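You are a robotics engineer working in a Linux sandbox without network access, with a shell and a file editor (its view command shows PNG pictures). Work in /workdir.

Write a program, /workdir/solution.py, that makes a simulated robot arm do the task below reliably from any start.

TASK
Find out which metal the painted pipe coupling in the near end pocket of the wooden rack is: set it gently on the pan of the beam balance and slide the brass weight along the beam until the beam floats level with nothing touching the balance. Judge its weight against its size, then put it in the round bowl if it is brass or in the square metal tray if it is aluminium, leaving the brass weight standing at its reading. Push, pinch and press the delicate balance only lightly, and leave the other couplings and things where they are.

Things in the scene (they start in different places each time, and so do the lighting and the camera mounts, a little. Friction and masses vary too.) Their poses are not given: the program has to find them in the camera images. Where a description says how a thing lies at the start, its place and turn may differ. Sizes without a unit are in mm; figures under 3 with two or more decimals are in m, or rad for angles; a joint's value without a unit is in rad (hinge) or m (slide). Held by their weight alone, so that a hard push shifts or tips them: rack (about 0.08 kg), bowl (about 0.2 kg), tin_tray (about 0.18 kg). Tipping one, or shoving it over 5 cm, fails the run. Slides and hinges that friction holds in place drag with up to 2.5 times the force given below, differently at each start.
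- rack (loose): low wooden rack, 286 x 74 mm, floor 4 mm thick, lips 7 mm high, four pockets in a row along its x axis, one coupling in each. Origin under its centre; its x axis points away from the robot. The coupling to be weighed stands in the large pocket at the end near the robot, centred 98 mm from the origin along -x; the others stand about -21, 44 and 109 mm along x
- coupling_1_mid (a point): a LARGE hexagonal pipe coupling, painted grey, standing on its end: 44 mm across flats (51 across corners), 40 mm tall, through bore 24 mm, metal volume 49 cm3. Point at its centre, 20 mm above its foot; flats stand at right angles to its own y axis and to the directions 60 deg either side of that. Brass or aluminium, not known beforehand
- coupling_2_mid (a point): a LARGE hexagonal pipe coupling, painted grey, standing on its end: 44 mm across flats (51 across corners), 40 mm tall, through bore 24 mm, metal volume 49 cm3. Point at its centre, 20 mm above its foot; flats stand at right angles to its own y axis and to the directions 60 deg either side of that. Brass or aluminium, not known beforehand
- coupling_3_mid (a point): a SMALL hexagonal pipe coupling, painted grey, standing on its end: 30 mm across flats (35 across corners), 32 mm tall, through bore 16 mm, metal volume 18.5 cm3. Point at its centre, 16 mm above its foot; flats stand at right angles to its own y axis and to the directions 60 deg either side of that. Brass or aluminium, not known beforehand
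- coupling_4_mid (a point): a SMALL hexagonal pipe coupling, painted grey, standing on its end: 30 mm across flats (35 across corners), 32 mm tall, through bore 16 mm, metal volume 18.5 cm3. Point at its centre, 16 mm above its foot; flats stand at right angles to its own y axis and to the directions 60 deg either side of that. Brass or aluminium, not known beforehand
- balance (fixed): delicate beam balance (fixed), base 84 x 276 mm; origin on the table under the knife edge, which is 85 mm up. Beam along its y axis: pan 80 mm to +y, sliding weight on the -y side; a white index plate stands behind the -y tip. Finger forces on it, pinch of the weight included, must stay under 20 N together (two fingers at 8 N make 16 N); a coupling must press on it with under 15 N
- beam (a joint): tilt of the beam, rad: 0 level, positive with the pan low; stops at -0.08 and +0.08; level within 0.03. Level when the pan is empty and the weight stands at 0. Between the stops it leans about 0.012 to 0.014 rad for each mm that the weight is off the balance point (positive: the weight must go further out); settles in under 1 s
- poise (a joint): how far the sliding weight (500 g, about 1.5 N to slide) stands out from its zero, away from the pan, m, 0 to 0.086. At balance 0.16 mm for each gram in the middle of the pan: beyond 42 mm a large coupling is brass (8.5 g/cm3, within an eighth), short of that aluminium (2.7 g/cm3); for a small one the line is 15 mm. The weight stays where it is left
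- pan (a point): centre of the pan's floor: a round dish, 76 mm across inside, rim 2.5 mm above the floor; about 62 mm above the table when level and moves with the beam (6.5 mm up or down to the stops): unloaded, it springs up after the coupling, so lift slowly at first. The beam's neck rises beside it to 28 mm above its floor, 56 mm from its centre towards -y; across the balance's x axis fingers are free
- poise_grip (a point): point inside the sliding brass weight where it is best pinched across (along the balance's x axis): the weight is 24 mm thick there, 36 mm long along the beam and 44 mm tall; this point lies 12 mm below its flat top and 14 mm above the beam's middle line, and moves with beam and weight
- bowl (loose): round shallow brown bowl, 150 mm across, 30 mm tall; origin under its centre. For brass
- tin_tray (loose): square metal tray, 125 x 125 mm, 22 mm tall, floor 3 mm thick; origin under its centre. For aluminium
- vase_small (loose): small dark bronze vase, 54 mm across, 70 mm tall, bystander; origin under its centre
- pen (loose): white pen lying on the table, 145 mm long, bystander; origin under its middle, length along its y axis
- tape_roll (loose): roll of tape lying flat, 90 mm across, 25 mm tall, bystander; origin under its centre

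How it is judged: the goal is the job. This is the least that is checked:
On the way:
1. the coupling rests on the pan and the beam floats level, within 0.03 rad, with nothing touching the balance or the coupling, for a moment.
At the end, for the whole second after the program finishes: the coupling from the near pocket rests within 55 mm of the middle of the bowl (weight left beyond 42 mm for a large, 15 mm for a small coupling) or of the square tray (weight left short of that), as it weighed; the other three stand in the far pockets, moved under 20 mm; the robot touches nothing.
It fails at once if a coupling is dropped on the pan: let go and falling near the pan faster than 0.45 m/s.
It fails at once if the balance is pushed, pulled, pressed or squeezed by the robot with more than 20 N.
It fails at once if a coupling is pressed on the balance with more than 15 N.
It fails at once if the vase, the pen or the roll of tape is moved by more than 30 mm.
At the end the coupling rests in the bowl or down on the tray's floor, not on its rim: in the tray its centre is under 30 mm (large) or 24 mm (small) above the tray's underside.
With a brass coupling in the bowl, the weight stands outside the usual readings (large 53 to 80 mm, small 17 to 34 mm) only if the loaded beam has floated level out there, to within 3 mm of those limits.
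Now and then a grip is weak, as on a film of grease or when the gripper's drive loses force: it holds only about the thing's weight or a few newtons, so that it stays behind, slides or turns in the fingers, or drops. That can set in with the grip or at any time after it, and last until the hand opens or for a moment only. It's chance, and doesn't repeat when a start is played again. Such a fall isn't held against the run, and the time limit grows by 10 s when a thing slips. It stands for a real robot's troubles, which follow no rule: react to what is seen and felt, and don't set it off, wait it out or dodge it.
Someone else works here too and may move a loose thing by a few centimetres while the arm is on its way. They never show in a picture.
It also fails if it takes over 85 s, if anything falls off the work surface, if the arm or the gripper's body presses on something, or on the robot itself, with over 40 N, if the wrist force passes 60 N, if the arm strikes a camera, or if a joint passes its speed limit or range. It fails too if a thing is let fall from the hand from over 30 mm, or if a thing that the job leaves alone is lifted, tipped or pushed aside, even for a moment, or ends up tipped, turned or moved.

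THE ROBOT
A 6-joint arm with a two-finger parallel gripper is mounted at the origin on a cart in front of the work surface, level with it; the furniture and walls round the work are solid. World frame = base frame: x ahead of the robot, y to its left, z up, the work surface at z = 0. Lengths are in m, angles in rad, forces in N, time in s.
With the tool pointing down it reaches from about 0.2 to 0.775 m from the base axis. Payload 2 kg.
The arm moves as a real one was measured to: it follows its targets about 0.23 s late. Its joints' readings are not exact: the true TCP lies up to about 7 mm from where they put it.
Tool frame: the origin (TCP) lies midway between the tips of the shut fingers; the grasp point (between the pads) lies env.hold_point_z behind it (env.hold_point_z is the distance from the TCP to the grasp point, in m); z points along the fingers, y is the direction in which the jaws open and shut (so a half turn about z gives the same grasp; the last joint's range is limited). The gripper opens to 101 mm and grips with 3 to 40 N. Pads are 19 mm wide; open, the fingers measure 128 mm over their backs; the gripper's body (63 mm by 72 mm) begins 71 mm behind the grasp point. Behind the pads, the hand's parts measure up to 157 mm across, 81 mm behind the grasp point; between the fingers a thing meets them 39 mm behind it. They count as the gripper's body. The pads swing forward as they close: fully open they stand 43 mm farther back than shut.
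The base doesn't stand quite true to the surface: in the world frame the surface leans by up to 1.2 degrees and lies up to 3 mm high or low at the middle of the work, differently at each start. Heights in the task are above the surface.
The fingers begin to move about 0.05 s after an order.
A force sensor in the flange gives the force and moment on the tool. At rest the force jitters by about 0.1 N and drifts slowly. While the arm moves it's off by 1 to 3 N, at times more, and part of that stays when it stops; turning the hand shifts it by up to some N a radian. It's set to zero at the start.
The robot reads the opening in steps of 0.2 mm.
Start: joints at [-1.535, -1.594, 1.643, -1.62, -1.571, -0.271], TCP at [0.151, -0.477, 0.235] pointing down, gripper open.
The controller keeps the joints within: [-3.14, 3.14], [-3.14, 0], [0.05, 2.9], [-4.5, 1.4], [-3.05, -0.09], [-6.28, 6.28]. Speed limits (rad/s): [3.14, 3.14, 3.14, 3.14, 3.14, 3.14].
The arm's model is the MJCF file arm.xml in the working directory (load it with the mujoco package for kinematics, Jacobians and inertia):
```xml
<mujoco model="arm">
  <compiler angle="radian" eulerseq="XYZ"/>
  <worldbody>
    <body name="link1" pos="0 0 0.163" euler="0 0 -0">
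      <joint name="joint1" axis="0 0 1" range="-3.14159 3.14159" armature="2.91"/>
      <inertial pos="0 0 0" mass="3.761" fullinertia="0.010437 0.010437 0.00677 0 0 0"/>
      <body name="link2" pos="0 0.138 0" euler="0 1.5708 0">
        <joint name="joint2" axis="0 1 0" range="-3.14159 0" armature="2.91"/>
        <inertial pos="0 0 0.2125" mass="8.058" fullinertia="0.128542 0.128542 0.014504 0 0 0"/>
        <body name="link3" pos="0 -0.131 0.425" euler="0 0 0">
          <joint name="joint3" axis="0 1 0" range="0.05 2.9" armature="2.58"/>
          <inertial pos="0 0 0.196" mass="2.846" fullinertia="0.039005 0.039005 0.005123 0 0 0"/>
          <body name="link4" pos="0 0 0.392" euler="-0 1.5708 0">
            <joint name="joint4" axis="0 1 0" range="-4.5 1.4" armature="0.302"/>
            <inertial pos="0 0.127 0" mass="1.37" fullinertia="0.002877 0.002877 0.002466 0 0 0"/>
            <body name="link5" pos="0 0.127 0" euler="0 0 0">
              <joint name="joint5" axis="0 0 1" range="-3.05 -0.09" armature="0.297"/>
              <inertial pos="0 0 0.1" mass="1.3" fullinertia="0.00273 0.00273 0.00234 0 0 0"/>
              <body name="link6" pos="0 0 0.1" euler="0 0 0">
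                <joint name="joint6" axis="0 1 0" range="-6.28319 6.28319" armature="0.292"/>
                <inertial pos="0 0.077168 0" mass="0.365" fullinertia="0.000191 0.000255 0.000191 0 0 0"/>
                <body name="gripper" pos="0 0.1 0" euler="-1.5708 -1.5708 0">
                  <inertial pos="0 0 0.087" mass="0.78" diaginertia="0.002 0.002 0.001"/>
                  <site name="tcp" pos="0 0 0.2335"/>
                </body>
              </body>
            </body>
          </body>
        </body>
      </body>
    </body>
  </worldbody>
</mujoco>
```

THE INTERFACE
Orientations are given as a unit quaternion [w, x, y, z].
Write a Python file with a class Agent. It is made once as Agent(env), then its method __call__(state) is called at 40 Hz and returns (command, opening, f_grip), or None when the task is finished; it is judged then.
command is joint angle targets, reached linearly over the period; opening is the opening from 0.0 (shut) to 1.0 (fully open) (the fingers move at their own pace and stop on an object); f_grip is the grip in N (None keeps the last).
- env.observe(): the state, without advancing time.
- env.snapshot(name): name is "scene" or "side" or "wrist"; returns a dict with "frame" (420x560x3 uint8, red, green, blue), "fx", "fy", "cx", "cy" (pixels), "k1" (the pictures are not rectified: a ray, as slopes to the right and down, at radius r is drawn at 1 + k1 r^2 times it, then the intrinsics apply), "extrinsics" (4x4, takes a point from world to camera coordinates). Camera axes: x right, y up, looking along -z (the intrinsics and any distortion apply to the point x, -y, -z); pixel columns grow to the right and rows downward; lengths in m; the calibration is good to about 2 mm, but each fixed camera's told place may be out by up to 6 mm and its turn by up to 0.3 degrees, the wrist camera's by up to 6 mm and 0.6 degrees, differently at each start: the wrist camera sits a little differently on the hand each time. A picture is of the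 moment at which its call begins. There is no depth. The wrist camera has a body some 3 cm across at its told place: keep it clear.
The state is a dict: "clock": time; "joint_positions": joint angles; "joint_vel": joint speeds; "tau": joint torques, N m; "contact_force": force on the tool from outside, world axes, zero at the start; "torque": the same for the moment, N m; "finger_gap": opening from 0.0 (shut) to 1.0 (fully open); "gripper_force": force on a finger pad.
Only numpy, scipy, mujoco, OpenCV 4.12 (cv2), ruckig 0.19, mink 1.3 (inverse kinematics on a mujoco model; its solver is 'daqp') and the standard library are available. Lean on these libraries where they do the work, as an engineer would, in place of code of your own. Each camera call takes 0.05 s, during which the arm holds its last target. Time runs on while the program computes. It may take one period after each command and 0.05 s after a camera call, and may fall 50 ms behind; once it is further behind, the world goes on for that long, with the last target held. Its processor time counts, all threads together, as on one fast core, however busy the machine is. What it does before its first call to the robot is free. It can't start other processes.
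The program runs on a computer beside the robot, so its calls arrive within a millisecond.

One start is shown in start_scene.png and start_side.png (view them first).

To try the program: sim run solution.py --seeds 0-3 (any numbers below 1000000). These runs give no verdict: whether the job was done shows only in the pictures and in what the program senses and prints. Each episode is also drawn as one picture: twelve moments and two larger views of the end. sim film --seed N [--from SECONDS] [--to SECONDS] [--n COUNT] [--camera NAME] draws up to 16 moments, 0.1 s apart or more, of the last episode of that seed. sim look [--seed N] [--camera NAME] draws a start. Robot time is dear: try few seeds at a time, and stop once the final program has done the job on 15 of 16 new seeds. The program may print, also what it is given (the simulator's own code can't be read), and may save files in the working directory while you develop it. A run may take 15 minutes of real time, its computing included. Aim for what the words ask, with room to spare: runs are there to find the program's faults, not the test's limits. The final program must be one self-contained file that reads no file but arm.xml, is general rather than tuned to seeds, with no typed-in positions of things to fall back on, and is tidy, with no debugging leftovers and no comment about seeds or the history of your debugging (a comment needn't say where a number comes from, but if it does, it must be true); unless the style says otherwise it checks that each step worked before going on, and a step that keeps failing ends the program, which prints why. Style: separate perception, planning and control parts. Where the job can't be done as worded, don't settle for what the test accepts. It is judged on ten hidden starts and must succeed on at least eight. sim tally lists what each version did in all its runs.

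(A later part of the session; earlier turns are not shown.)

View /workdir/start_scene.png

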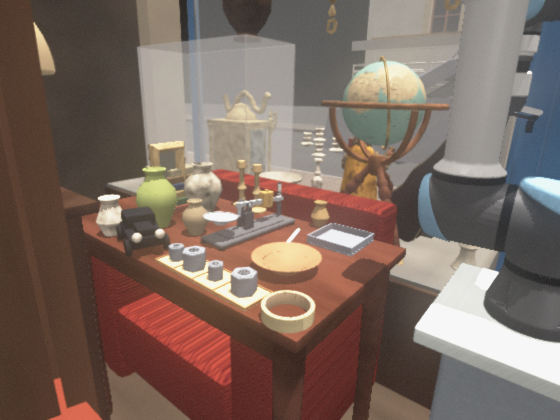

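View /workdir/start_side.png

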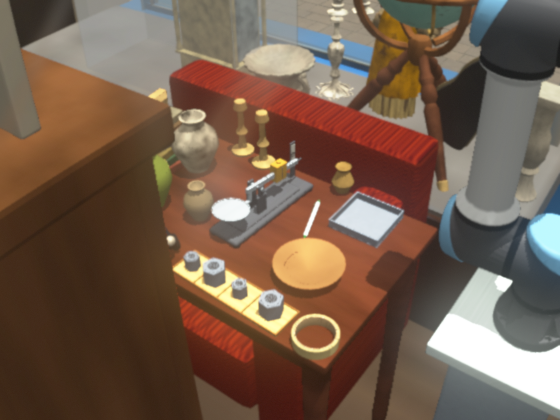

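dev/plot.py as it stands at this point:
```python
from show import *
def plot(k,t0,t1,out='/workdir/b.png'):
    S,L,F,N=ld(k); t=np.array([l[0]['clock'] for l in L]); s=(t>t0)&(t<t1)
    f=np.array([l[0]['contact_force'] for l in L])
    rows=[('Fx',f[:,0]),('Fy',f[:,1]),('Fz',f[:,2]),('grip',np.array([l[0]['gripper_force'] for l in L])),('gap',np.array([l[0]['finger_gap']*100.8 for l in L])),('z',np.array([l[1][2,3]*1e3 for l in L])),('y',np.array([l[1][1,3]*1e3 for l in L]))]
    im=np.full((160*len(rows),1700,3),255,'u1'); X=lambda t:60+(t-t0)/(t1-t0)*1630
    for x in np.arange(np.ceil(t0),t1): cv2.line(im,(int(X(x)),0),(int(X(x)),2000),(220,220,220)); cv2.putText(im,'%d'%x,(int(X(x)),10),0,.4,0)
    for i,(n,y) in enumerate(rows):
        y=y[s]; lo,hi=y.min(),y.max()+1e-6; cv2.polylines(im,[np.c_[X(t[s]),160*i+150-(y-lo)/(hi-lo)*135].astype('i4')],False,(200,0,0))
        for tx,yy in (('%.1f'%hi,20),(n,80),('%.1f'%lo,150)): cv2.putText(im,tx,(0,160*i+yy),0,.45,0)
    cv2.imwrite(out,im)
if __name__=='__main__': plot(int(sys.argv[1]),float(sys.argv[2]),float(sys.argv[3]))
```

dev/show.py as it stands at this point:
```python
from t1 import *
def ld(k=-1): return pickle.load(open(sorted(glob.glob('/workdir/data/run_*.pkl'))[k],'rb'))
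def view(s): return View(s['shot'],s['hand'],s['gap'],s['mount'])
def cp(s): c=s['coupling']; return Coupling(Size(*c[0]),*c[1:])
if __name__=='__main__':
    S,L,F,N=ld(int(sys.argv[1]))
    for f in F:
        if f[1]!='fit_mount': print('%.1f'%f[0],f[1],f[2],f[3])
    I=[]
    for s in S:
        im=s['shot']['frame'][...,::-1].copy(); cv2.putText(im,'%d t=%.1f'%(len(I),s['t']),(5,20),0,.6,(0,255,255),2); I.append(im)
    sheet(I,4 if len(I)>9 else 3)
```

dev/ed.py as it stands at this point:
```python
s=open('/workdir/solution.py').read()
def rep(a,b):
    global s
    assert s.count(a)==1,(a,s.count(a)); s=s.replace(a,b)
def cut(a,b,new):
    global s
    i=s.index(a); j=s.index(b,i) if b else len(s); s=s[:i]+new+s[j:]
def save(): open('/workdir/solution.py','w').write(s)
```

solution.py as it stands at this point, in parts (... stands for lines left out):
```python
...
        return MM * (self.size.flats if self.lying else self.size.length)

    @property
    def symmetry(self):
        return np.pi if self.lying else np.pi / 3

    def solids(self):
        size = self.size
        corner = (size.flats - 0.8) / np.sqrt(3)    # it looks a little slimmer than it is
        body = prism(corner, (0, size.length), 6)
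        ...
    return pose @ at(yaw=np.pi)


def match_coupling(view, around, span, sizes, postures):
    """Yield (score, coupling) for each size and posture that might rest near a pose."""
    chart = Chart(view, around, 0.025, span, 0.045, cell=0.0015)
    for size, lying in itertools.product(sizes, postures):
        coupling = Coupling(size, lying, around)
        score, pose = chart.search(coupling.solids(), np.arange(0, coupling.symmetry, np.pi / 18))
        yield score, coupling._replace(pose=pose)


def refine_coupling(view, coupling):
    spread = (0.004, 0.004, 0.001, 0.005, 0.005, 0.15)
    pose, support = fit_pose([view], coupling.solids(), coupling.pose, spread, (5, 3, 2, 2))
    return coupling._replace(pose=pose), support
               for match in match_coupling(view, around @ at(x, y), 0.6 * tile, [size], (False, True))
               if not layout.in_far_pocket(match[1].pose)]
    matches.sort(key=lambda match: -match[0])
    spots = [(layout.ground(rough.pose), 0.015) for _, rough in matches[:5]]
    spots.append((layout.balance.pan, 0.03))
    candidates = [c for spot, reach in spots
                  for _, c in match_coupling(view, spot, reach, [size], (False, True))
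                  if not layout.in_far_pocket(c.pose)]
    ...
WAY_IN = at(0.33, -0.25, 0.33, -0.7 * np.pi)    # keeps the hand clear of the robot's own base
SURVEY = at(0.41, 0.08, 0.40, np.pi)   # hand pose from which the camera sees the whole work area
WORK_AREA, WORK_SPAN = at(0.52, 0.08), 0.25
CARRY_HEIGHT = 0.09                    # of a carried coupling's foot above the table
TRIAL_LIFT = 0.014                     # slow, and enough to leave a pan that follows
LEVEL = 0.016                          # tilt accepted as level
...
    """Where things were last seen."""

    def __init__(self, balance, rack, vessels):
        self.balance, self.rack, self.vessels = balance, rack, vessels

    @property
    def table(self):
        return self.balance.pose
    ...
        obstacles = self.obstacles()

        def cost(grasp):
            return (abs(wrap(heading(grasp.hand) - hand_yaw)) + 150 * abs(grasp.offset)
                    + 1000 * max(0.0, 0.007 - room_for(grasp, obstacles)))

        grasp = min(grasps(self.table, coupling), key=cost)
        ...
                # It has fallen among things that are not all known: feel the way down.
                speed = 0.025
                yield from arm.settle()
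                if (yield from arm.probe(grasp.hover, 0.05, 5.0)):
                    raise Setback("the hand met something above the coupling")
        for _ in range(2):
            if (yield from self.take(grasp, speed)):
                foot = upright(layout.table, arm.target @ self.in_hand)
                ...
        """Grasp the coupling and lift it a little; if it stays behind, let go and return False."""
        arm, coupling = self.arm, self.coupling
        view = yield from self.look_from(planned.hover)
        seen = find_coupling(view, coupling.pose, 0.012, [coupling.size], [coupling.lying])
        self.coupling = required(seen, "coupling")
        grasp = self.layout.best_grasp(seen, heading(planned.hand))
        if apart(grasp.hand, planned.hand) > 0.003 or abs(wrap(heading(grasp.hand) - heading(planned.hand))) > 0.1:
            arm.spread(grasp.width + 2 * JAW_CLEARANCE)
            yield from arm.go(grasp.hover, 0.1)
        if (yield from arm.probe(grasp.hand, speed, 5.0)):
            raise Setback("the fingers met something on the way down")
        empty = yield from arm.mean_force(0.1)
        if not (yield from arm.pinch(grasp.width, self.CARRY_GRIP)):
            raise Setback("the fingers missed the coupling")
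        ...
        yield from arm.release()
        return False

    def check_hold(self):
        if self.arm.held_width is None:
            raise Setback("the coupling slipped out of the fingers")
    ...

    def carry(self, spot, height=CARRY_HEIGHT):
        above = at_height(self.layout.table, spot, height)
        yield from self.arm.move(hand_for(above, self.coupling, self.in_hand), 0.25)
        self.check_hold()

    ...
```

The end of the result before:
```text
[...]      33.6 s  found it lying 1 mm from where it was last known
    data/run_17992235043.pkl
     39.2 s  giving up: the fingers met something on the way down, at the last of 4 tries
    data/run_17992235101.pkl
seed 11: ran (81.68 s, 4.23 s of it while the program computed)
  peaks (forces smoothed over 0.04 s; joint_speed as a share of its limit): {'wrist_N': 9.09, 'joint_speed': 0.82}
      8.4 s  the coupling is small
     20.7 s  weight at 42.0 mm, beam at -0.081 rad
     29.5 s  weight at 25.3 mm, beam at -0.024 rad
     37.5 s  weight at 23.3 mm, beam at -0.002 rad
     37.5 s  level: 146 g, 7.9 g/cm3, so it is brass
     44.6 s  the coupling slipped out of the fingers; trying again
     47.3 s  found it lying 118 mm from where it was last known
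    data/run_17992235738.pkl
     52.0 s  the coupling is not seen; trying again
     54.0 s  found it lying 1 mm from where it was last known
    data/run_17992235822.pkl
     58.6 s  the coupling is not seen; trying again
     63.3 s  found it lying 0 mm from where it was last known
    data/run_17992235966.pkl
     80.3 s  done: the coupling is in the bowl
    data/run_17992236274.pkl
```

```bash
cd /workdir/dev; python plot.py -5 18 26; python show.py -5 | grep -E "^2[12]" | cut -c1-140; python -c "
import cv2; i=cv2.imread('../a.png'); cv2.imwrite('../c.png',i[420:840])"; python show.py -1 | grep -E "^(52.0|58|6[6-9])" | cut -c1-140;  python -c "
import cv2,numpy as np; i=cv2.imread('../a.png'); cv2.imwrite('../a.png',np.vstack([cv2.imread('../c.png'),i[420*3:420*6]]))"
```

View /workdir/a.png

View /workdir/b.png

```text
22.9 fit_pose {'body': 0.82, 'top': 0.49} [ 0.      0.0003  0.0005  0.0003 -0.0006  0.0023]
52.0 fit_pose {'body': 0.53, 'top': 0.4} [-0.001   0.0001  0.0006 -0.      0.     -0.1785]
58.6 fit_pose {'body': 0.53, 'top': 0.38} [-0.0005  0.0001  0.0005 -0.     -0.0001 -0.1772]
68.5 fit_pose {'body': 0.79, 'top': 0.5} [-0.0003  0.0004 -0.0004  0.0008  0.0003  0.0284]
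```

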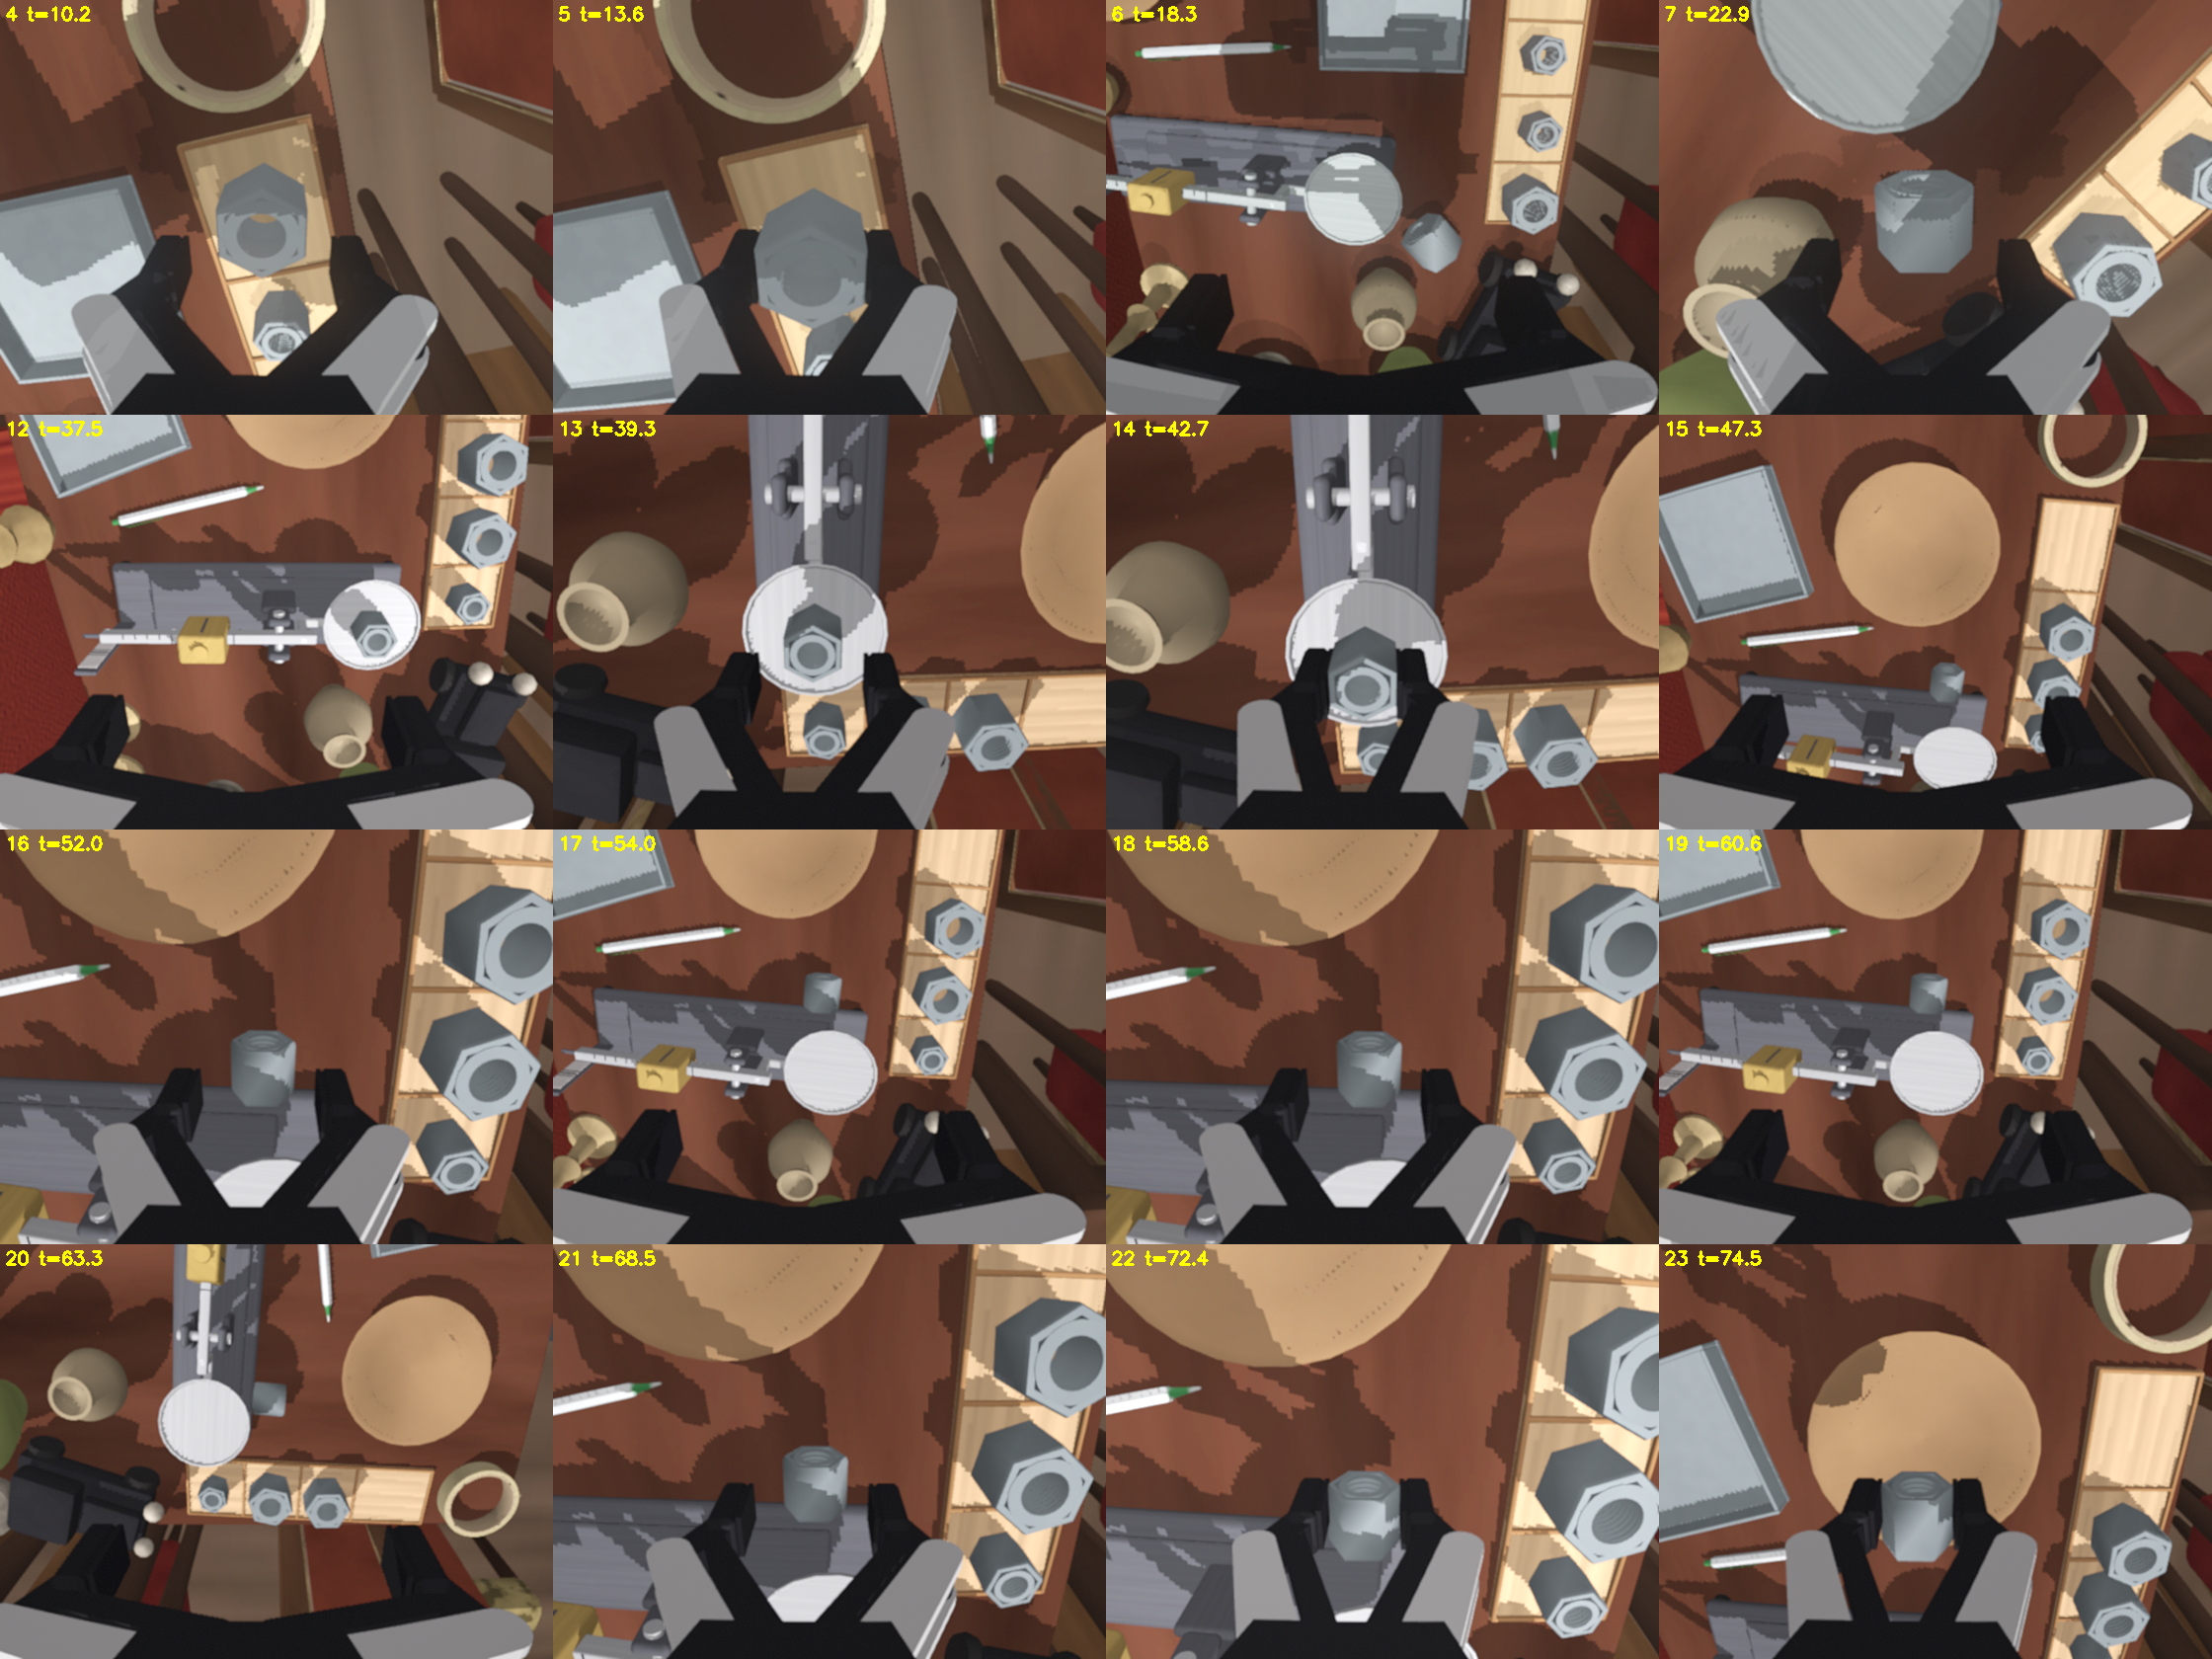

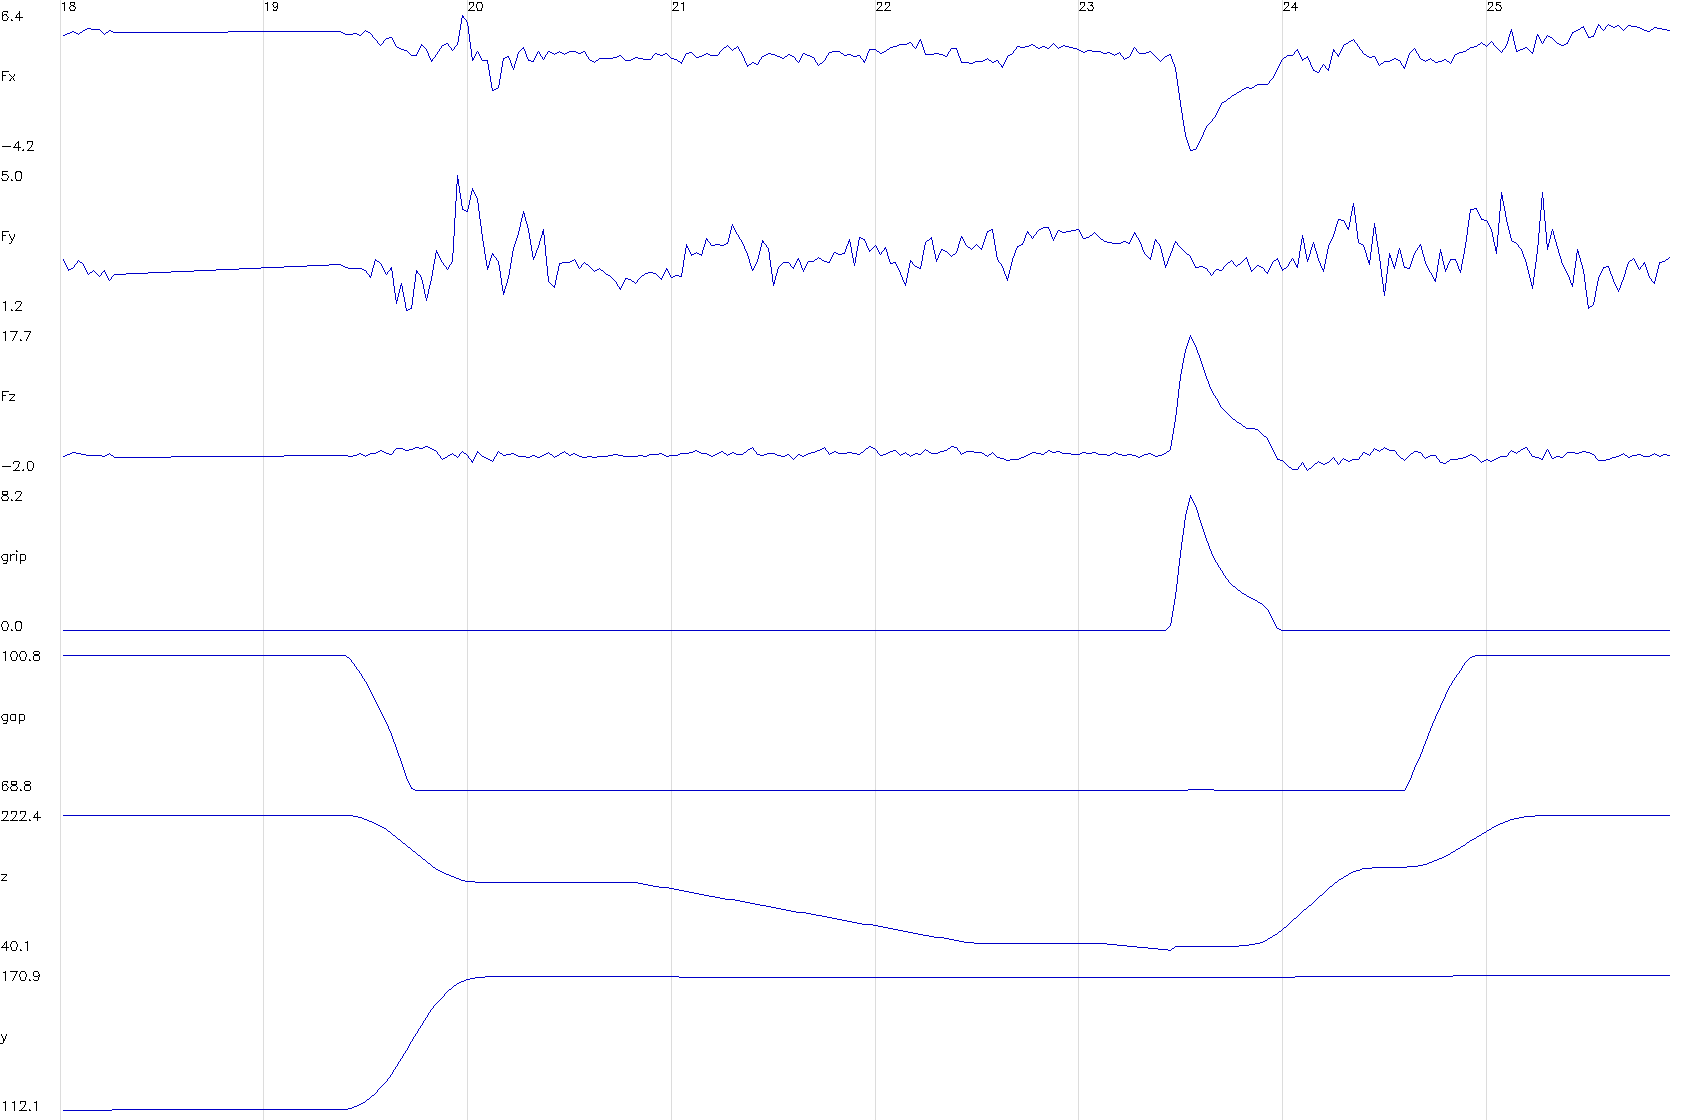

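```bash
cd /workdir/dev; python - <<'E'
from ed import *
cut('def match_coupling','def refine_coupling','''def match_coupling(view, around, span, sizes, postures):
    """Yield (score, coupling) near a pose: the best for each size, posture and 60 degrees of yaw."""
    chart = Chart(view, around, 0.025, span, 0.045, cell=0.0015)
    for size, lying in itertools.product(sizes, postures):
        coupling = Coupling(size, lying, around)
        for yaws in np.radians(np.arange(0, 180 if lying else 60, 10)).reshape(-1, 6):
            score, pose = chart.search(coupling.solids(), yaws)
            yield score, coupling._replace(pose=pose)


''')
rep('''
    @property
    def symmetry(self):
        return np.pi if self.lying else np.pi / 3
''','')
rep('''    spots = [(layout.ground(rough.pose), 0.015) for _, rough in matches[:5]]
    spots.append((layout.balance.pan, 0.03))
''','''    spots = [(layout.balance.pan, 0.03)]
    for _, rough in matches:
        if len(spots) < 6 and all(apart(spot, rough.pose) > 0.012 for spot, _ in spots[1:]):
            spots.append((layout.ground(rough.pose), 0.015))
''')
rep('''        seen = find_coupling(view, coupling.pose, 0.012, [coupling.size], [coupling.lying])
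''','''        nearby = match_coupling(view, coupling.pose, 0.012, [coupling.size], [coupling.lying])
        seen = best_coupling(view, [coupling] + [match for _, match in nearby])
''')
rep('''        self.balance, self.rack, self.vessels = balance, rack, vessels
''','''        self.balance, self.rack, self.vessels = balance, rack, vessels
        self.blocked = []    # hand poses that something unknown was in the way of
''')
rep('''            return (abs(wrap(heading(grasp.hand) - hand_yaw)) + 150 * abs(grasp.offset)
''','''            blocked = sum(apart(hand, grasp.hand) < 0.015 and abs(hand[:3, 1] @ grasp.hand[:3, 1]) > 0.95
                          for hand in self.blocked)
            return (abs(wrap(heading(grasp.hand) - hand_yaw)) + 150 * abs(grasp.offset) + 10 * blocked
''')
rep('''                if (yield from arm.probe(grasp.hover, 0.05, 5.0)):
                    raise Setback("the hand met something above the coupling")
''','''                yield from self.reach_down(grasp.hover, 0.05)
''')
rep('''        if (yield from arm.probe(grasp.hand, speed, 5.0)):
            raise Setback("the fingers met something on the way down")
''','''        yield from self.reach_down(grasp.hand, speed)
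''')
rep('''    def check_hold(self):''','''    def reach_down(self, pose, speed):
        if (yield from self.arm.probe(pose, speed, 5.0)):
            self.layout.blocked.append(pose)
            raise Setback("the hand met something on the way down")

    def check_hold(self):''')
rep('self.coupling, self.in_hand), 0.25)','self.coupling, self.in_hand), 0.16)')
rep('CARRY_HEIGHT = 0.09 ','CARRY_HEIGHT = 0.085')
save()
E
cat ../solution.py | sed -n 640,1290p
```

```text


def along_balance(balance):
    """Hand pose that looks along the beam, turned as for the work on it."""
    return balance.pose @ at(0, -0.03, 0.25, -np.pi / 2)


def beside_pan(balance):
    """A spot between which and the pan a coupling passes clear of the beam."""
    return upright(balance.pose, balance.pan) @ at(x=-0.08, yaw=-np.pi / 2)


def search_views(spot):
    """Hand poses from which to look for a coupling lost over a spot, each with a span to search."""
    above = frame(spot[:3, 3])
    return [(above @ at(-0.02, 0, 0.22, np.pi), 0.14), (above @ at(0, -0.02, 0.25, -np.pi / 2), 0.14),
            (SURVEY, 0.28)]


def poise_pinch(balance, hold_point):
    grip = balance.beam @ at(y=-POISE_ZERO - balance.poise, z=POISE_GRIP_HEIGHT)
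    tip = hold_point + pad_retreat(POISE_WIDTH)
    return upright(balance.pose, grip) @ at(z=-tip, yaw=-np.pi / 2)


class Grasp(NamedTuple):
    hand: np.ndarray     # pose, with the pads on the coupling's upper two thirds
    hover: np.ndarray    # pose, with the fingertips just above the coupling
    width: float
    offset: float        # of the pads from the coupling's middle


def grasps(table, coupling):
    """Grasps from above: across flats, or, if it lies, across its ends or its corners."""
    size = coupling.size
    if coupling.lying:
        widths = [size.length, size.flats * 2 / np.sqrt(3)] * 2
    else:
        widths = [size.flats] * 6
    foot = upright(table, coupling.pose)
    for (turn, width), offset in itertools.product(enumerate(widths), (0.0, -0.007, 0.007)):
        depth = 0.3 * coupling.height - pad_retreat(MM * width)
        hand = foot @ at(yaw=2 * np.pi * turn / len(widths)) @ at(x=offset, z=depth)
        yield Grasp(hand, hand @ at(z=0.7 * coupling.height + 0.012), MM * width, offset)


def room_for(grasp, obstacles):
    """Least sideways distance from the hand, coming straight down, to the obstacles' top points."""
    local = abs((points := apply(np.linalg.inv(grasp.hand), obstacles))[:, :2])
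    half, tip = grasp.width / 2 + JAW_CLEARANCE, pad_retreat(grasp.width)
    tiers = [(0.010, half + 0.014, tip - 0.001), (0.015, half + 0.023, tip + 0.027),
             (0.016, half + 0.035, tip + 0.040), (0.036, 0.070, 0.083)]
    return min(np.linalg.norm(np.maximum(local[points[:, 2] > z] - (x, y), 0), axis=1).min(initial=1.0)
               for x, y, z in tiers)


def top_edge(points):
    """Points every few mm round the footprint of a solid, at the height of its top."""
    hull = cv2.convexHull(points[:, :2].astype(np.float32))[:, 0]
    edge = np.vstack([np.linspace(a, b, 2 + int(np.linalg.norm(b - a) / 0.004))
                      for a, b in zip(hull, np.roll(hull, 1, 0))])
    return np.c_[edge, np.full(len(edge), points[:, 2].max())]


class Layout:
    """Where things were last seen."""

    def __init__(self, balance, rack, vessels):
        self.balance, self.rack, self.vessels = balance, rack, vessels
        self.blocked = []    # hand poses that something unknown was in the way of

    @property
    def table(self):
        return self.balance.pose

    @property
    def near_pocket(self):
        return self.rack @ at(x=POCKETS[0], z=RACK_FLOOR)

    def height(self, pose):
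        return seen_from(self.table, pose)[2]

    def in_far_pocket(self, pose):
        x, y, _ = seen_from(self.rack, pose)
        return POCKETS[1] - 0.035 < x < POCKETS[-1] + 0.035 and abs(y) < 0.03

    def on_pan(self, pose, within):
        return apart(self.balance.pan, pose) < within and self.height(pose) > 0.04

    def ground(self, pose):
        """The pose put down on whatever lies under it, the pan aside."""
        floors = [(self.table, BASE, BASE.points[:, 2].max()), (self.rack, RACK, RACK_FLOOR)]
        floors += [(self.vessels[metal], v.rim, v.floor) for metal, v in VESSELS.items()]
        height = 0.0
        for origin, solid, floor in floors:
            outline = cv2.convexHull(solid.points[:, :2].astype(np.float32))
            if cv2.pointPolygonTest(outline, tuple(seen_from(origin, pose)[:2]), False) > 0:
                height = floor
        return at_height(self.table, upright(self.table, pose), height)

    def obstacles(self):
        """Points along the top edges of the known things."""
        parts = [(self.table, BASE.points), (self.table, BEARING.points),
                 (self.table, box((-12, 20), (-162, -18), (120,))), (self.balance.beam, BEAM.points),
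                 (self.balance.beam, PAN.points), (self.rack, RACK.points)]
        parts += [(self.rack @ at(x=x), prism(26, (45,), 12)) for x in POCKETS[1:]]
        parts += [(self.vessels[metal], vessel.rim.points) for metal, vessel in VESSELS.items()]
        return np.vstack([apply(pose, top_edge(points)) for pose, points in parts])

    def best_grasp(self, coupling, hand_yaw):
        """The grasp that has room, is central, and turns the hand least from `hand_yaw`."""
        x, y, _ = seen_from(self.table, coupling.pose)
        obstacles = self.obstacles()

        def cost(grasp):
            blocked = sum(apart(hand, grasp.hand) < 0.015 and abs(hand[:3, 1] @ grasp.hand[:3, 1]) > 0.95
                          for hand in self.blocked)
            return (abs(wrap(heading(grasp.hand) - hand_yaw)) + 150 * abs(grasp.offset) + 10 * blocked
                    + 1000 * max(0.0, 0.007 - room_for(grasp, obstacles)))

        grasp = min(grasps(self.table, coupling), key=cost)
        if room_for(grasp, obstacles) < 0.001 or (x > 0 and y < 0.04):
            raise Failure("the coupling lies where the hand cannot get at it")
        return grasp


def hand_for(spot, coupling, in_hand):
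    """Hand pose that puts a held coupling's lowest point on a spot, with its middle above it."""
    body = apply(in_hand, coupling.solids()[-1].points)
    return spot @ at(*-body[:, :2].mean(0), -body[:, 2].min())


def loaded(balance, grams):
    """The balance as far as a load is lowered with it: just off the top stop, at most level."""
    tilt = (grams * READING_PER_GRAM - balance.poise) * TILT_PER_METRE
    return balance._replace(tilt=float(np.clip(tilt, -0.072, 0.0)))


def next_setting(readings, size):
    """Where to slide the weight next, given the balance as it was read so far."""
    last = readings[-1]
    way = np.sign(last.tilt)
    target = last.poise + last.tilt / TILT_PER_METRE
    if abs(last.tilt) > BEAM_STOP - 0.006:
        # On a stop the beam only bounds the balance point: try what a metal would read, if it can be.
        low = max((r.poise + r.tilt / TILT_PER_METRE for r in readings if r.tilt > 0), default=0.0)
        high = min((r.poise + r.tilt / TILT_PER_METRE for r in readings if r.tilt < 0),
                   default=POISE_TRAVEL)
        usual = [size.volume * density * READING_PER_GRAM for density in DENSITY.values()]
        target = min((reading for reading in usual if low - 0.002 < reading < high + 0.002),
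                     key=lambda reading: abs(reading - last.poise), default=target + 0.002 * way)
    return float(np.clip(target + way * PINCH_PLAY, 0.001, POISE_TRAVEL - 0.001))


# ----------------------------------------------------------------- control

class Arm:
    """Hand motions as generators: each yields commands and is sent the robot's state."""
    PERIOD = 0.025
    FLIP = frame(turn=(np.pi, 0, 0))    # between the tool's axes and the hand pose's
    GIVE = 0.15 * MM                    # m/s for each N while centring a pinch
    MID_YAW = -0.75 * np.pi             # the hand turns up to half a turn either way from here

    def __init__(self, env):
        model = mujoco.MjModel.from_xml_path("arm.xml")
        self.measured, self.commanded = mink.Configuration(model), mink.Configuration(model)
        self.task = mink.FrameTask("tcp", "site", position_cost=1.0, orientation_cost=1.0)
        self.limits = [mink.ConfigurationLimit(model)]
        self.state = env.observe()
        self.commanded.update(self.state["joint_positions"])
        self.target = self.hand
        self.opening, self.grip_force = 1.0, 10.0
        self.held_width = None      # of the thing that should be between the fingers
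        self.lost_at = None         # the hand's pose when that thing left them

    @property
    def hand(self):
        self.measured.update(self.state["joint_positions"])
        return self.measured.get_transform_frame_to_world("tcp", "site").as_matrix() @ self.FLIP

    @property
    def gap(self):
        return self.state["finger_gap"] * FULL_GAP

    def tick(self):
        self.state = yield self.commanded.q, self.opening, self.grip_force
        if self.held_width and self.gap < self.held_width - 0.006:
            self.held_width, self.lost_at = None, self.hand

    def mean_force(self, seconds):
        forces = []
        for _ in range(round(seconds / self.PERIOD)):
            yield from self.tick()
            forces.append(self.state["contact_force"])
        return np.mean(forces, axis=0)

    def wait(self, seconds):
        for _ in range(round(seconds / self.PERIOD)):
            yield from self.tick()

    def aim(self, pose):
        self.target = pose
        self.task.set_target(mink.SE3.from_matrix(pose @ self.FLIP))
        for _ in range(2):
            step = mink.solve_ik(self.commanded, [self.task], 1.0, "daqp", 1e-8, limits=self.limits)
            self.commanded.integrate_inplace(step, 1.0)

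    def coordinates(self, pose):
        lean_x, lean_y, yaw = Rotation.from_matrix(pose[:3, :3]).as_euler("XYZ")
        return [*pose[:3, 3], lean_x, lean_y, self.MID_YAW + wrap(yaw - self.MID_YAW)]

    def line(self, goal, speed):
        """Poses, one for each period, along a smooth straight move."""
        request = ruckig.InputParameter(6)
        request.current_position = self.coordinates(self.target)
        request.target_position = self.coordinates(goal)
        request.max_velocity = [speed] * 3 + [0.5, 0.5, 2.2]
        request.max_acceleration = [1.2] * 3 + [2.0, 2.0, 7.0]
        request.max_jerk = [10.0] * 3 + [20.0, 20.0, 50.0]
        request.synchronization = ruckig.Synchronization.Phase
        path = ruckig.Trajectory(6)
        ruckig.Ruckig(6).calculate(request, path)
        for time in np.arange(self.PERIOD, path.duration + self.PERIOD, self.PERIOD):
            point = path.at_time(min(time, path.duration))[0]
            yield frame(point[:3], Rotation.from_euler("XYZ", point[3:]).as_rotvec())

    def move(self, goal, speed=0.4):
        """Send the hand to a pose; it arrives a little after this returns."""
        for pose in self.line(goal, speed):
            self.aim(pose)
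            yield from self.tick()

    def arrived(self):
        error = np.linalg.norm(seen_from(self.target, self.hand))
        return error < 0.0004 and abs(self.state["joint_vel"]).max() < 0.01

    def settle(self):
        for _ in range(round(1.0 / self.PERIOD)):
            if self.arrived():
                break
            yield from self.tick()

    def go(self, goal, speed=0.4):
        yield from self.move(goal, speed)
        yield from self.settle()

    def probe(self, goal, speed, limit, rest=None):
        """Move from standstill; stop and return True if the force leaves `rest` by over `limit`."""
        if rest is None:
            rest = yield from self.mean_force(0.075)
        trailing = itertools.repeat(goal, round(0.6 / self.PERIOD))
        for pose in itertools.chain(self.line(goal, speed), trailing):
            self.aim(pose)
            yield from self.tick()
            if np.linalg.norm(self.state["contact_force"] - rest) > limit:
                self.aim(self.hand)
                yield from self.wait(0.3)
                return True
            if pose is goal and self.arrived():
                break
        return False

    def centre(self, rest):
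        """Give way along the jaws until both fingers bear alike; return how far that was."""
        shift = 0.0
        for _ in range(round(2.0 / self.PERIOD)):
            sideways = (self.state["contact_force"] - rest) @ self.target[:3, 1]
            if abs(sideways) < 2.0:
                break
            step = self.GIVE * sideways * self.PERIOD
            shift += step
            self.aim(self.target @ at(y=step))
            yield from self.tick()
        return shift

    def spread(self, gap):
        """Order a gap without waiting for it."""
        self.held_width = None
        self.opening = min(gap / FULL_GAP, 1.0)

    def await_fingers(self):
        for _ in range(round(1.0 / self.PERIOD)):
            if abs(self.state["finger_gap"] - self.opening) < 0.01:
                break
            yield from self.tick()

    def ramp_fingers(self, start, end, speed):
        for gap in np.linspace(start, end, 2 + int(abs(end - start) / speed / self.PERIOD)):
            self.spread(gap)
            yield from self.tick()

    def pinch(self, width, force):
        """Close softly on a thing; return whether something of that width is held."""
        self.grip_force = force
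        self.spread(width + 0.005)
        yield from self.await_fingers()
        yield from self.ramp_fingers(width + 0.005, width - 0.003, 0.025)
        self.spread(0.0)
        yield from self.wait(0.25)
        self.lost_at = None
        self.held_width = width if abs(self.gap - width) < 0.004 else None
        return self.held_width is not None

    def release(self, clearance=JAW_CLEARANCE):
        gap = self.gap
        yield from self.ramp_fingers(gap, gap + 0.004, 0.015)
        self.spread(gap + 2 * clearance)
        yield from self.await_fingers()


# ------------------------------------------------------------------ the job

class Agent:
    TRIES, SLIDES = 4, 6
    CARRY_GRIP, SET_DOWN_GRIP, POISE_GRIP = 30.0, 12.0, 5.0

    def __init__(self, env):
        self.env = env
        self.arm = Arm(env)
        self.mount = np.zeros(6)
        self.layout = None
        self.coupling = None
        self.in_hand = None         # the held coupling's pose in the hand's axes
        self.felt_grams = None      # too rough to judge by; tells how far the pan will sink
        self.tilt_error = 0.0       # of the tilt as seen from beside the balance
        self.pinch_shift = 0.0      # along the jaws, from the weight as seen to the weight as felt
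        self.steps = self.run()
        self.started = False

    def __call__(self, state):
        try:
            command = self.steps.send(state if self.started else None)
            self.started = True
            return command
        except StopIteration:
            return None
        except Failure as reason:
            self.report(f"giving up: {reason}")
            return None

    def report(self, text):
        print(f"{self.arm.state['clock']:5.1f} s  {text}")

    def run(self):
        yield from self.arm.move(WAY_IN, 0.5)
        yield from self.attempt(self.survey)
        metal = yield from self.attempt(self.weigh, self.recover)
        yield from self.attempt(lambda: self.put_away(metal), self.recover)
        self.report(f"done: the coupling is in the {VESSELS[metal].name}")

    def attempt(self, step, remedy=None):
        for tries_left in reversed(range(self.TRIES)):
            try:
                return (yield from step())
            except Setback as reason:
                if not tries_left:
                    raise Failure(f"{reason}, at the last of {self.TRIES} tries") from None
                self.report(f"{reason}; trying again")
            if remedy:
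                yield from remedy()

    # ---- finding things

    def look(self):
        return View(self.env.snapshot("wrist"), self.arm.hand, self.arm.gap, self.mount)

    def look_from(self, pose):
        yield from self.arm.go(pose)
        return self.look()

    def stand_back(self, height):
        """Go straight up to at least that height above the table, then open the hand fully."""
        if self.layout.height(self.arm.target) < height:
            yield from self.arm.move(at_height(self.layout.table, self.arm.target, height), 0.25)
        self.arm.spread(FULL_GAP)

    def survey(self):
        """Calibrate the camera on the balance and find everything the job needs."""
        overview = yield from self.look_from(SURVEY)
        self.mount = fit_mount(overview)
        overview.remount(self.mount)
        balance = find_balance(overview, WORK_AREA, WORK_SPAN)
        along = yield from self.look_from(along_balance(balance))
        across = yield from self.look_from(across_balance(balance))
        balance, self.mount = calibrate([overview, along, across], balance, self.mount)
        for view in (overview, across):
            view.remount(self.mount)
        self.tilt_error = zero_error(required(read_balance(across, balance, []), "beam"))

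        area = at_height(balance.pose, upright(balance.pose, WORK_AREA), 0.0)
        vessels = {metal: required(find_flat(overview, v.rim, area, WORK_SPAN, v.yaws), v.name)
                   for metal, v in VESSELS.items()}
        layout = Layout(balance, required(find_rack(overview, area, WORK_SPAN), "rack"), vessels)
        view = yield from self.look_from(layout.near_pocket @ at(z=0.15, yaw=np.pi))
        layout.rack = required(find_rack(view, layout.rack, 0.06), "rack")
        self.coupling = required(find_coupling(view, layout.near_pocket, 0.035, SIZES, [False]),
                                 "coupling")
        self.layout = layout
        self.report(f"the coupling is {self.coupling.size.name}")

    def recover(self):
        """Empty the hand and find the coupling again, wherever it has got to."""
        arm, layout = self.arm, self.layout
        last = self.coupling.pose if arm.lost_at is None else arm.lost_at
        arm.lost_at = None
        if arm.opening == 0:
            yield from arm.release()
        yield from self.stand_back(0.15)
        spot = at_height(layout.table, upright(layout.table, last), 0.0)
        for pose, span in search_views(spot):
            view = yield from self.look_from(pose)
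            self.refresh_layout(view, with_rack=apart(layout.near_pocket, spot) < 0.04)
            coupling = find_stray(view, self.coupling.size, spot, span, layout)
            if coupling:
                self.coupling = coupling
                self.report(f"found it {'lying' if coupling.lying else 'standing'} "
                            f"{apart(spot, coupling.pose) / MM:.0f} mm from where it was last known")
                return
        raise Failure("the coupling cannot be found")

    def refresh_layout(self, view, with_rack):
        """Take over whatever a view shows well. Only its near end tells where the rack is."""
        layout = self.layout
        layout.balance = read_balance(view, layout.balance, []) or layout.balance
        for metal, vessel in VESSELS.items():
            seen = find_flat(view, vessel.rim, layout.vessels[metal], 0.05, vessel.yaws, least=0.5)
            if seen is not None:
                layout.vessels[metal] = seen
        if with_rack and (seen := find_rack(view, layout.rack, 0.06)) is not None:
            layout.rack = seen

    # ---- handling the coupling

    def pick(self, hand_yaw):
        """Take the coupling and lift it to carrying height."""
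        arm, layout = self.arm, self.layout
        grasp = layout.best_grasp(self.coupling, hand_yaw)
        arm.spread(grasp.width + 2 * JAW_CLEARANCE)
        speed = 0.05
        if not layout.on_pan(self.coupling.pose, 0.04):
            yield from arm.move(at_height(layout.table, grasp.hover, 0.13))
            if apart(layout.near_pocket, self.coupling.pose) > 0.03:
                # It has fallen among things that are not all known: feel the way down.
                speed = 0.025
                yield from arm.settle()
                yield from self.reach_down(grasp.hover, 0.05)
        for _ in range(2):
            if (yield from self.take(grasp, speed)):
                foot = upright(layout.table, arm.target @ self.in_hand)
                yield from arm.move(arm.target @ at(z=max(0.0, CARRY_HEIGHT - layout.height(foot))), 0.25)
                self.check_hold()
                return
            self.report("the grip is weak; letting go to grip again")
        raise Setback("the coupling keeps sliding in the fingers")

    def take(self, planned, speed):
        """Grasp the coupling and lift it a little; if it stays behind, let go and return False."""
        arm, coupling = self.arm, self.coupling
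        view = yield from self.look_from(planned.hover)
        nearby = match_coupling(view, coupling.pose, 0.012, [coupling.size], [coupling.lying])
        seen = best_coupling(view, [coupling] + [match for _, match in nearby])
        self.coupling = required(seen, "coupling")
        grasp = self.layout.best_grasp(seen, heading(planned.hand))
        if apart(grasp.hand, planned.hand) > 0.003 or abs(wrap(heading(grasp.hand) - heading(planned.hand))) > 0.1:
            arm.spread(grasp.width + 2 * JAW_CLEARANCE)
            yield from arm.go(grasp.hover, 0.1)
        yield from self.reach_down(grasp.hand, speed)
        empty = yield from arm.mean_force(0.1)
        if not (yield from arm.pinch(grasp.width, self.CARRY_GRIP)):
            raise Setback("the fingers missed the coupling")

        self.in_hand = taken = np.linalg.inv(grasp.hand) @ upright(self.layout.table, seen.pose)
        yield from arm.go(grasp.hand @ at(z=TRIAL_LIFT), 0.025)
        self.felt_grams = (empty - (yield from arm.mean_force(0.1)))[2] / 9.81 * 1000
        self.check_in_hand()
        slid = taken[2, 3] - self.in_hand[2, 3]
        if slid < 0.005:
            return True
        yield from arm.probe(grasp.hand @ at(z=min(slid, TRIAL_LIFT)), 0.015, 4.0)
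        yield from arm.release()
        return False

    def reach_down(self, pose, speed):
        if (yield from self.arm.probe(pose, speed, 5.0)):
            self.layout.blocked.append(pose)
            raise Setback("the hand met something on the way down")

    def check_hold(self):
        if self.arm.held_width is None:
            raise Setback("the coupling slipped out of the fingers")

    def check_in_hand(self):
        """Make sure that the coupling is held and see how it sits; return the view."""
        self.check_hold()
        view = self.look()
        seen = find_in_hand(view, self.coupling, self.in_hand)
        if seen is not None:
            self.in_hand = seen
        view.screens += placed(view.hand @ self.in_hand, screens(self.coupling.solids()))
        return view

    def carry(self, spot, height=CARRY_HEIGHT):
        above = at_height(self.layout.table, spot, height)
        yield from self.arm.move(hand_for(above, self.coupling, self.in_hand), 0.16)
        self.check_hold()

    def lower(self, spot, speed, limit):
        """Bring the coupling down to a spot; return whether it met resistance on the way."""
        touched = yield from self.arm.probe(hand_for(spot, self.coupling, self.in_hand), speed, limit)
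        self.check_hold()
        return touched

    def let_go(self):
        pose = upright(self.layout.table, self.arm.hand @ self.in_hand)
        self.coupling = self.coupling._replace(pose=pose)
        yield from self.arm.release()

    # ---- weighing

    def load_pan(self):
        arm, layout = self.arm, self.layout
        facing = at(yaw=-np.pi / 2)
        from_pan = layout.on_pan(self.coupling.pose, 0.04)
        yield from self.pick(heading(layout.table @ facing) if from_pan else np.pi)
        if not from_pan and seen_from(layout.table, arm.target)[1] < 0.08:
            yield from self.carry(beside_pan(layout.balance))
        empty = loaded(layout.balance, 0.0)
        yield from self.carry(empty.pan @ facing)
        yield from arm.settle()
        self.check_in_hand()
        arm.grip_force = self.SET_DOWN_GRIP
        resting = loaded(layout.balance, self.felt_grams)
        if not (yield from self.lower(empty.pan @ facing, 0.02, 6.0)) and resting.tilt > empty.tilt:
            yield from self.lower(resting.pan @ facing, 0.012, 4.0)
        layout.balance = resting
        yield from self.let_go()

    def inspect(self):
        """Stand clear, read the balance once it is at rest, and check the coupling on its pan."""
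        layout = self.layout
        yield from self.stand_back(0.15)
        yield from self.arm.go(across_balance(layout.balance))
        on_pan = np.linalg.inv(layout.balance.pan) @ self.coupling.pose
        load = placed(on_pan, screens(self.coupling.solids()))
        tilts = []
        for _ in range(8):
            view = self.look()
            seen = read_balance(view, layout.balance, load)
            if seen:
                layout.balance = seen = seen._replace(tilt=seen.tilt - self.tilt_error)
                tilts.append(seen.tilt)
                if len(tilts) > 1 and abs(tilts[-1] - tilts[-2]) < 0.003:
                    break
            yield from self.arm.wait(0.15)
        else:
            raise Setback("the balance cannot be read")
        self.report(f"weight at {seen.poise / MM:.1f} mm, beam at {seen.tilt:+.3f} rad")
        self.coupling = required(find_coupling(view, seen.pan, 0.02, [self.coupling.size]), "coupling")
        if not layout.on_pan(self.coupling.pose, PAN_MIDDLE):
            raise Setback("the coupling is off the middle of the pan")

    def slide_poise(self, setting):
        """Pinch the weight, bring it to the setting with the beam held level, and let go."""
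        arm, balance = self.arm, self.layout.balance
        pinch = poise_pinch(balance, self.env.hold_point_z) @ at(y=self.pinch_shift)
        goal = poise_pinch(balance._replace(tilt=0.0, poise=setting), self.env.hold_point_z)
        arm.spread(POISE_WIDTH + 2 * POISE_CLEARANCE)
        yield from arm.move(pinch @ at(z=0.07))
        yield from arm.go(pinch @ at(z=0.032), 0.2)
        if (yield from arm.probe(pinch, 0.05, 5.0)):
            self.report("the fingers met something on the way to the weight")
            return
        rest = yield from arm.mean_force(0.1)
        if (yield from arm.pinch(POISE_WIDTH, self.POISE_GRIP)):
            self.pinch_shift += yield from arm.centre(rest)
            if (yield from arm.probe(goal @ at(y=self.pinch_shift), 0.03, 8.0, rest)):
                self.report("the weight resists")
        else:
            self.report("the fingers missed the weight")
        yield from arm.release(POISE_CLEARANCE)
        print("shift", round(self.pinch_shift,5))
        arm.lost_at = None

    def weigh(self):
        """Bring the loaded beam level; return the metal that the reading stands for."""
        layout, size = self.layout, self.coupling.size
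        if not layout.on_pan(self.coupling.pose, PAN_MIDDLE):
            yield from self.load_pan()
        yield from self.inspect()
        print("felt", round(self.felt_grams), seen_from(layout.balance.pan, self.coupling.pose).round(4), round(self.tilt_error,4))
        readings = [layout.balance]
        while abs(layout.balance.tilt) > LEVEL:
            if len(readings) > self.SLIDES:
                raise Failure("the beam does not come level")
            yield from self.slide_poise(next_setting(readings, size))
            yield from self.inspect()
            readings.append(layout.balance)
        metal = "brass" if layout.balance.poise > size.line else "aluminium"
        grams = layout.balance.poise / READING_PER_GRAM
        self.report(f"level: {grams:.0f} g, {grams / size.volume:.1f} g/cm3, so it is {metal}")
        return metal

    # ---- sorting

    def centre_over(self, metal):
        """Carry the coupling to just above a vessel, following it if it has been moved."""
        arm, layout, vessel = self.arm, self.layout, VESSELS[metal]
        for height in (CARRY_HEIGHT, 0.05, 0.05, 0.05):
            spot = layout.vessels[metal]
            yield from self.carry(spot @ at(yaw=heading(arm.target) - heading(spot)), height)
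            yield from arm.settle()
            seen = find_flat(self.check_in_hand(), vessel.rim, spot, 0.07, vessel.yaws)
            if seen is not None:
                layout.vessels[metal] = seen
                if height < CARRY_HEIGHT and apart(spot, seen) < 0.008:
                    return seen @ at(z=vessel.floor, yaw=heading(arm.target) - heading(seen))
        raise Failure(f"the {vessel.name} cannot be kept in sight")

    def put_away(self, metal):
        arm, layout = self.arm, self.layout
        if apart(layout.vessels[metal], self.coupling.pose) < VESSEL_MIDDLE:
            return
        yield from self.pick(heading(layout.table) - np.pi / 2)
        if seen_from(layout.table, arm.target)[0] > -0.04:
            yield from self.carry(beside_pan(layout.balance))
        floor = yield from self.centre_over(metal)
        arm.grip_force = self.SET_DOWN_GRIP
        if not (yield from self.lower(floor @ at(z=0.003), 0.05, 4.0)):
            touched = yield from self.lower(floor @ at(z=-0.004), 0.006, 2.5)
            print("touch", touched, seen_from(floor, arm.hand @ self.in_hand).round(4))
        yield from self.let_go()
        yield from self.stand_back(0.08)
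        for x, y in ((0, 0), (0, 0.08), (0, -0.08)):
            view = yield from self.look_from(floor @ at(x, y, 0.13))
            if best_coupling(view, [self.coupling]):
                return
        raise Setback(f"the coupling is not seen in the {VESSELS[metal].name}")
```

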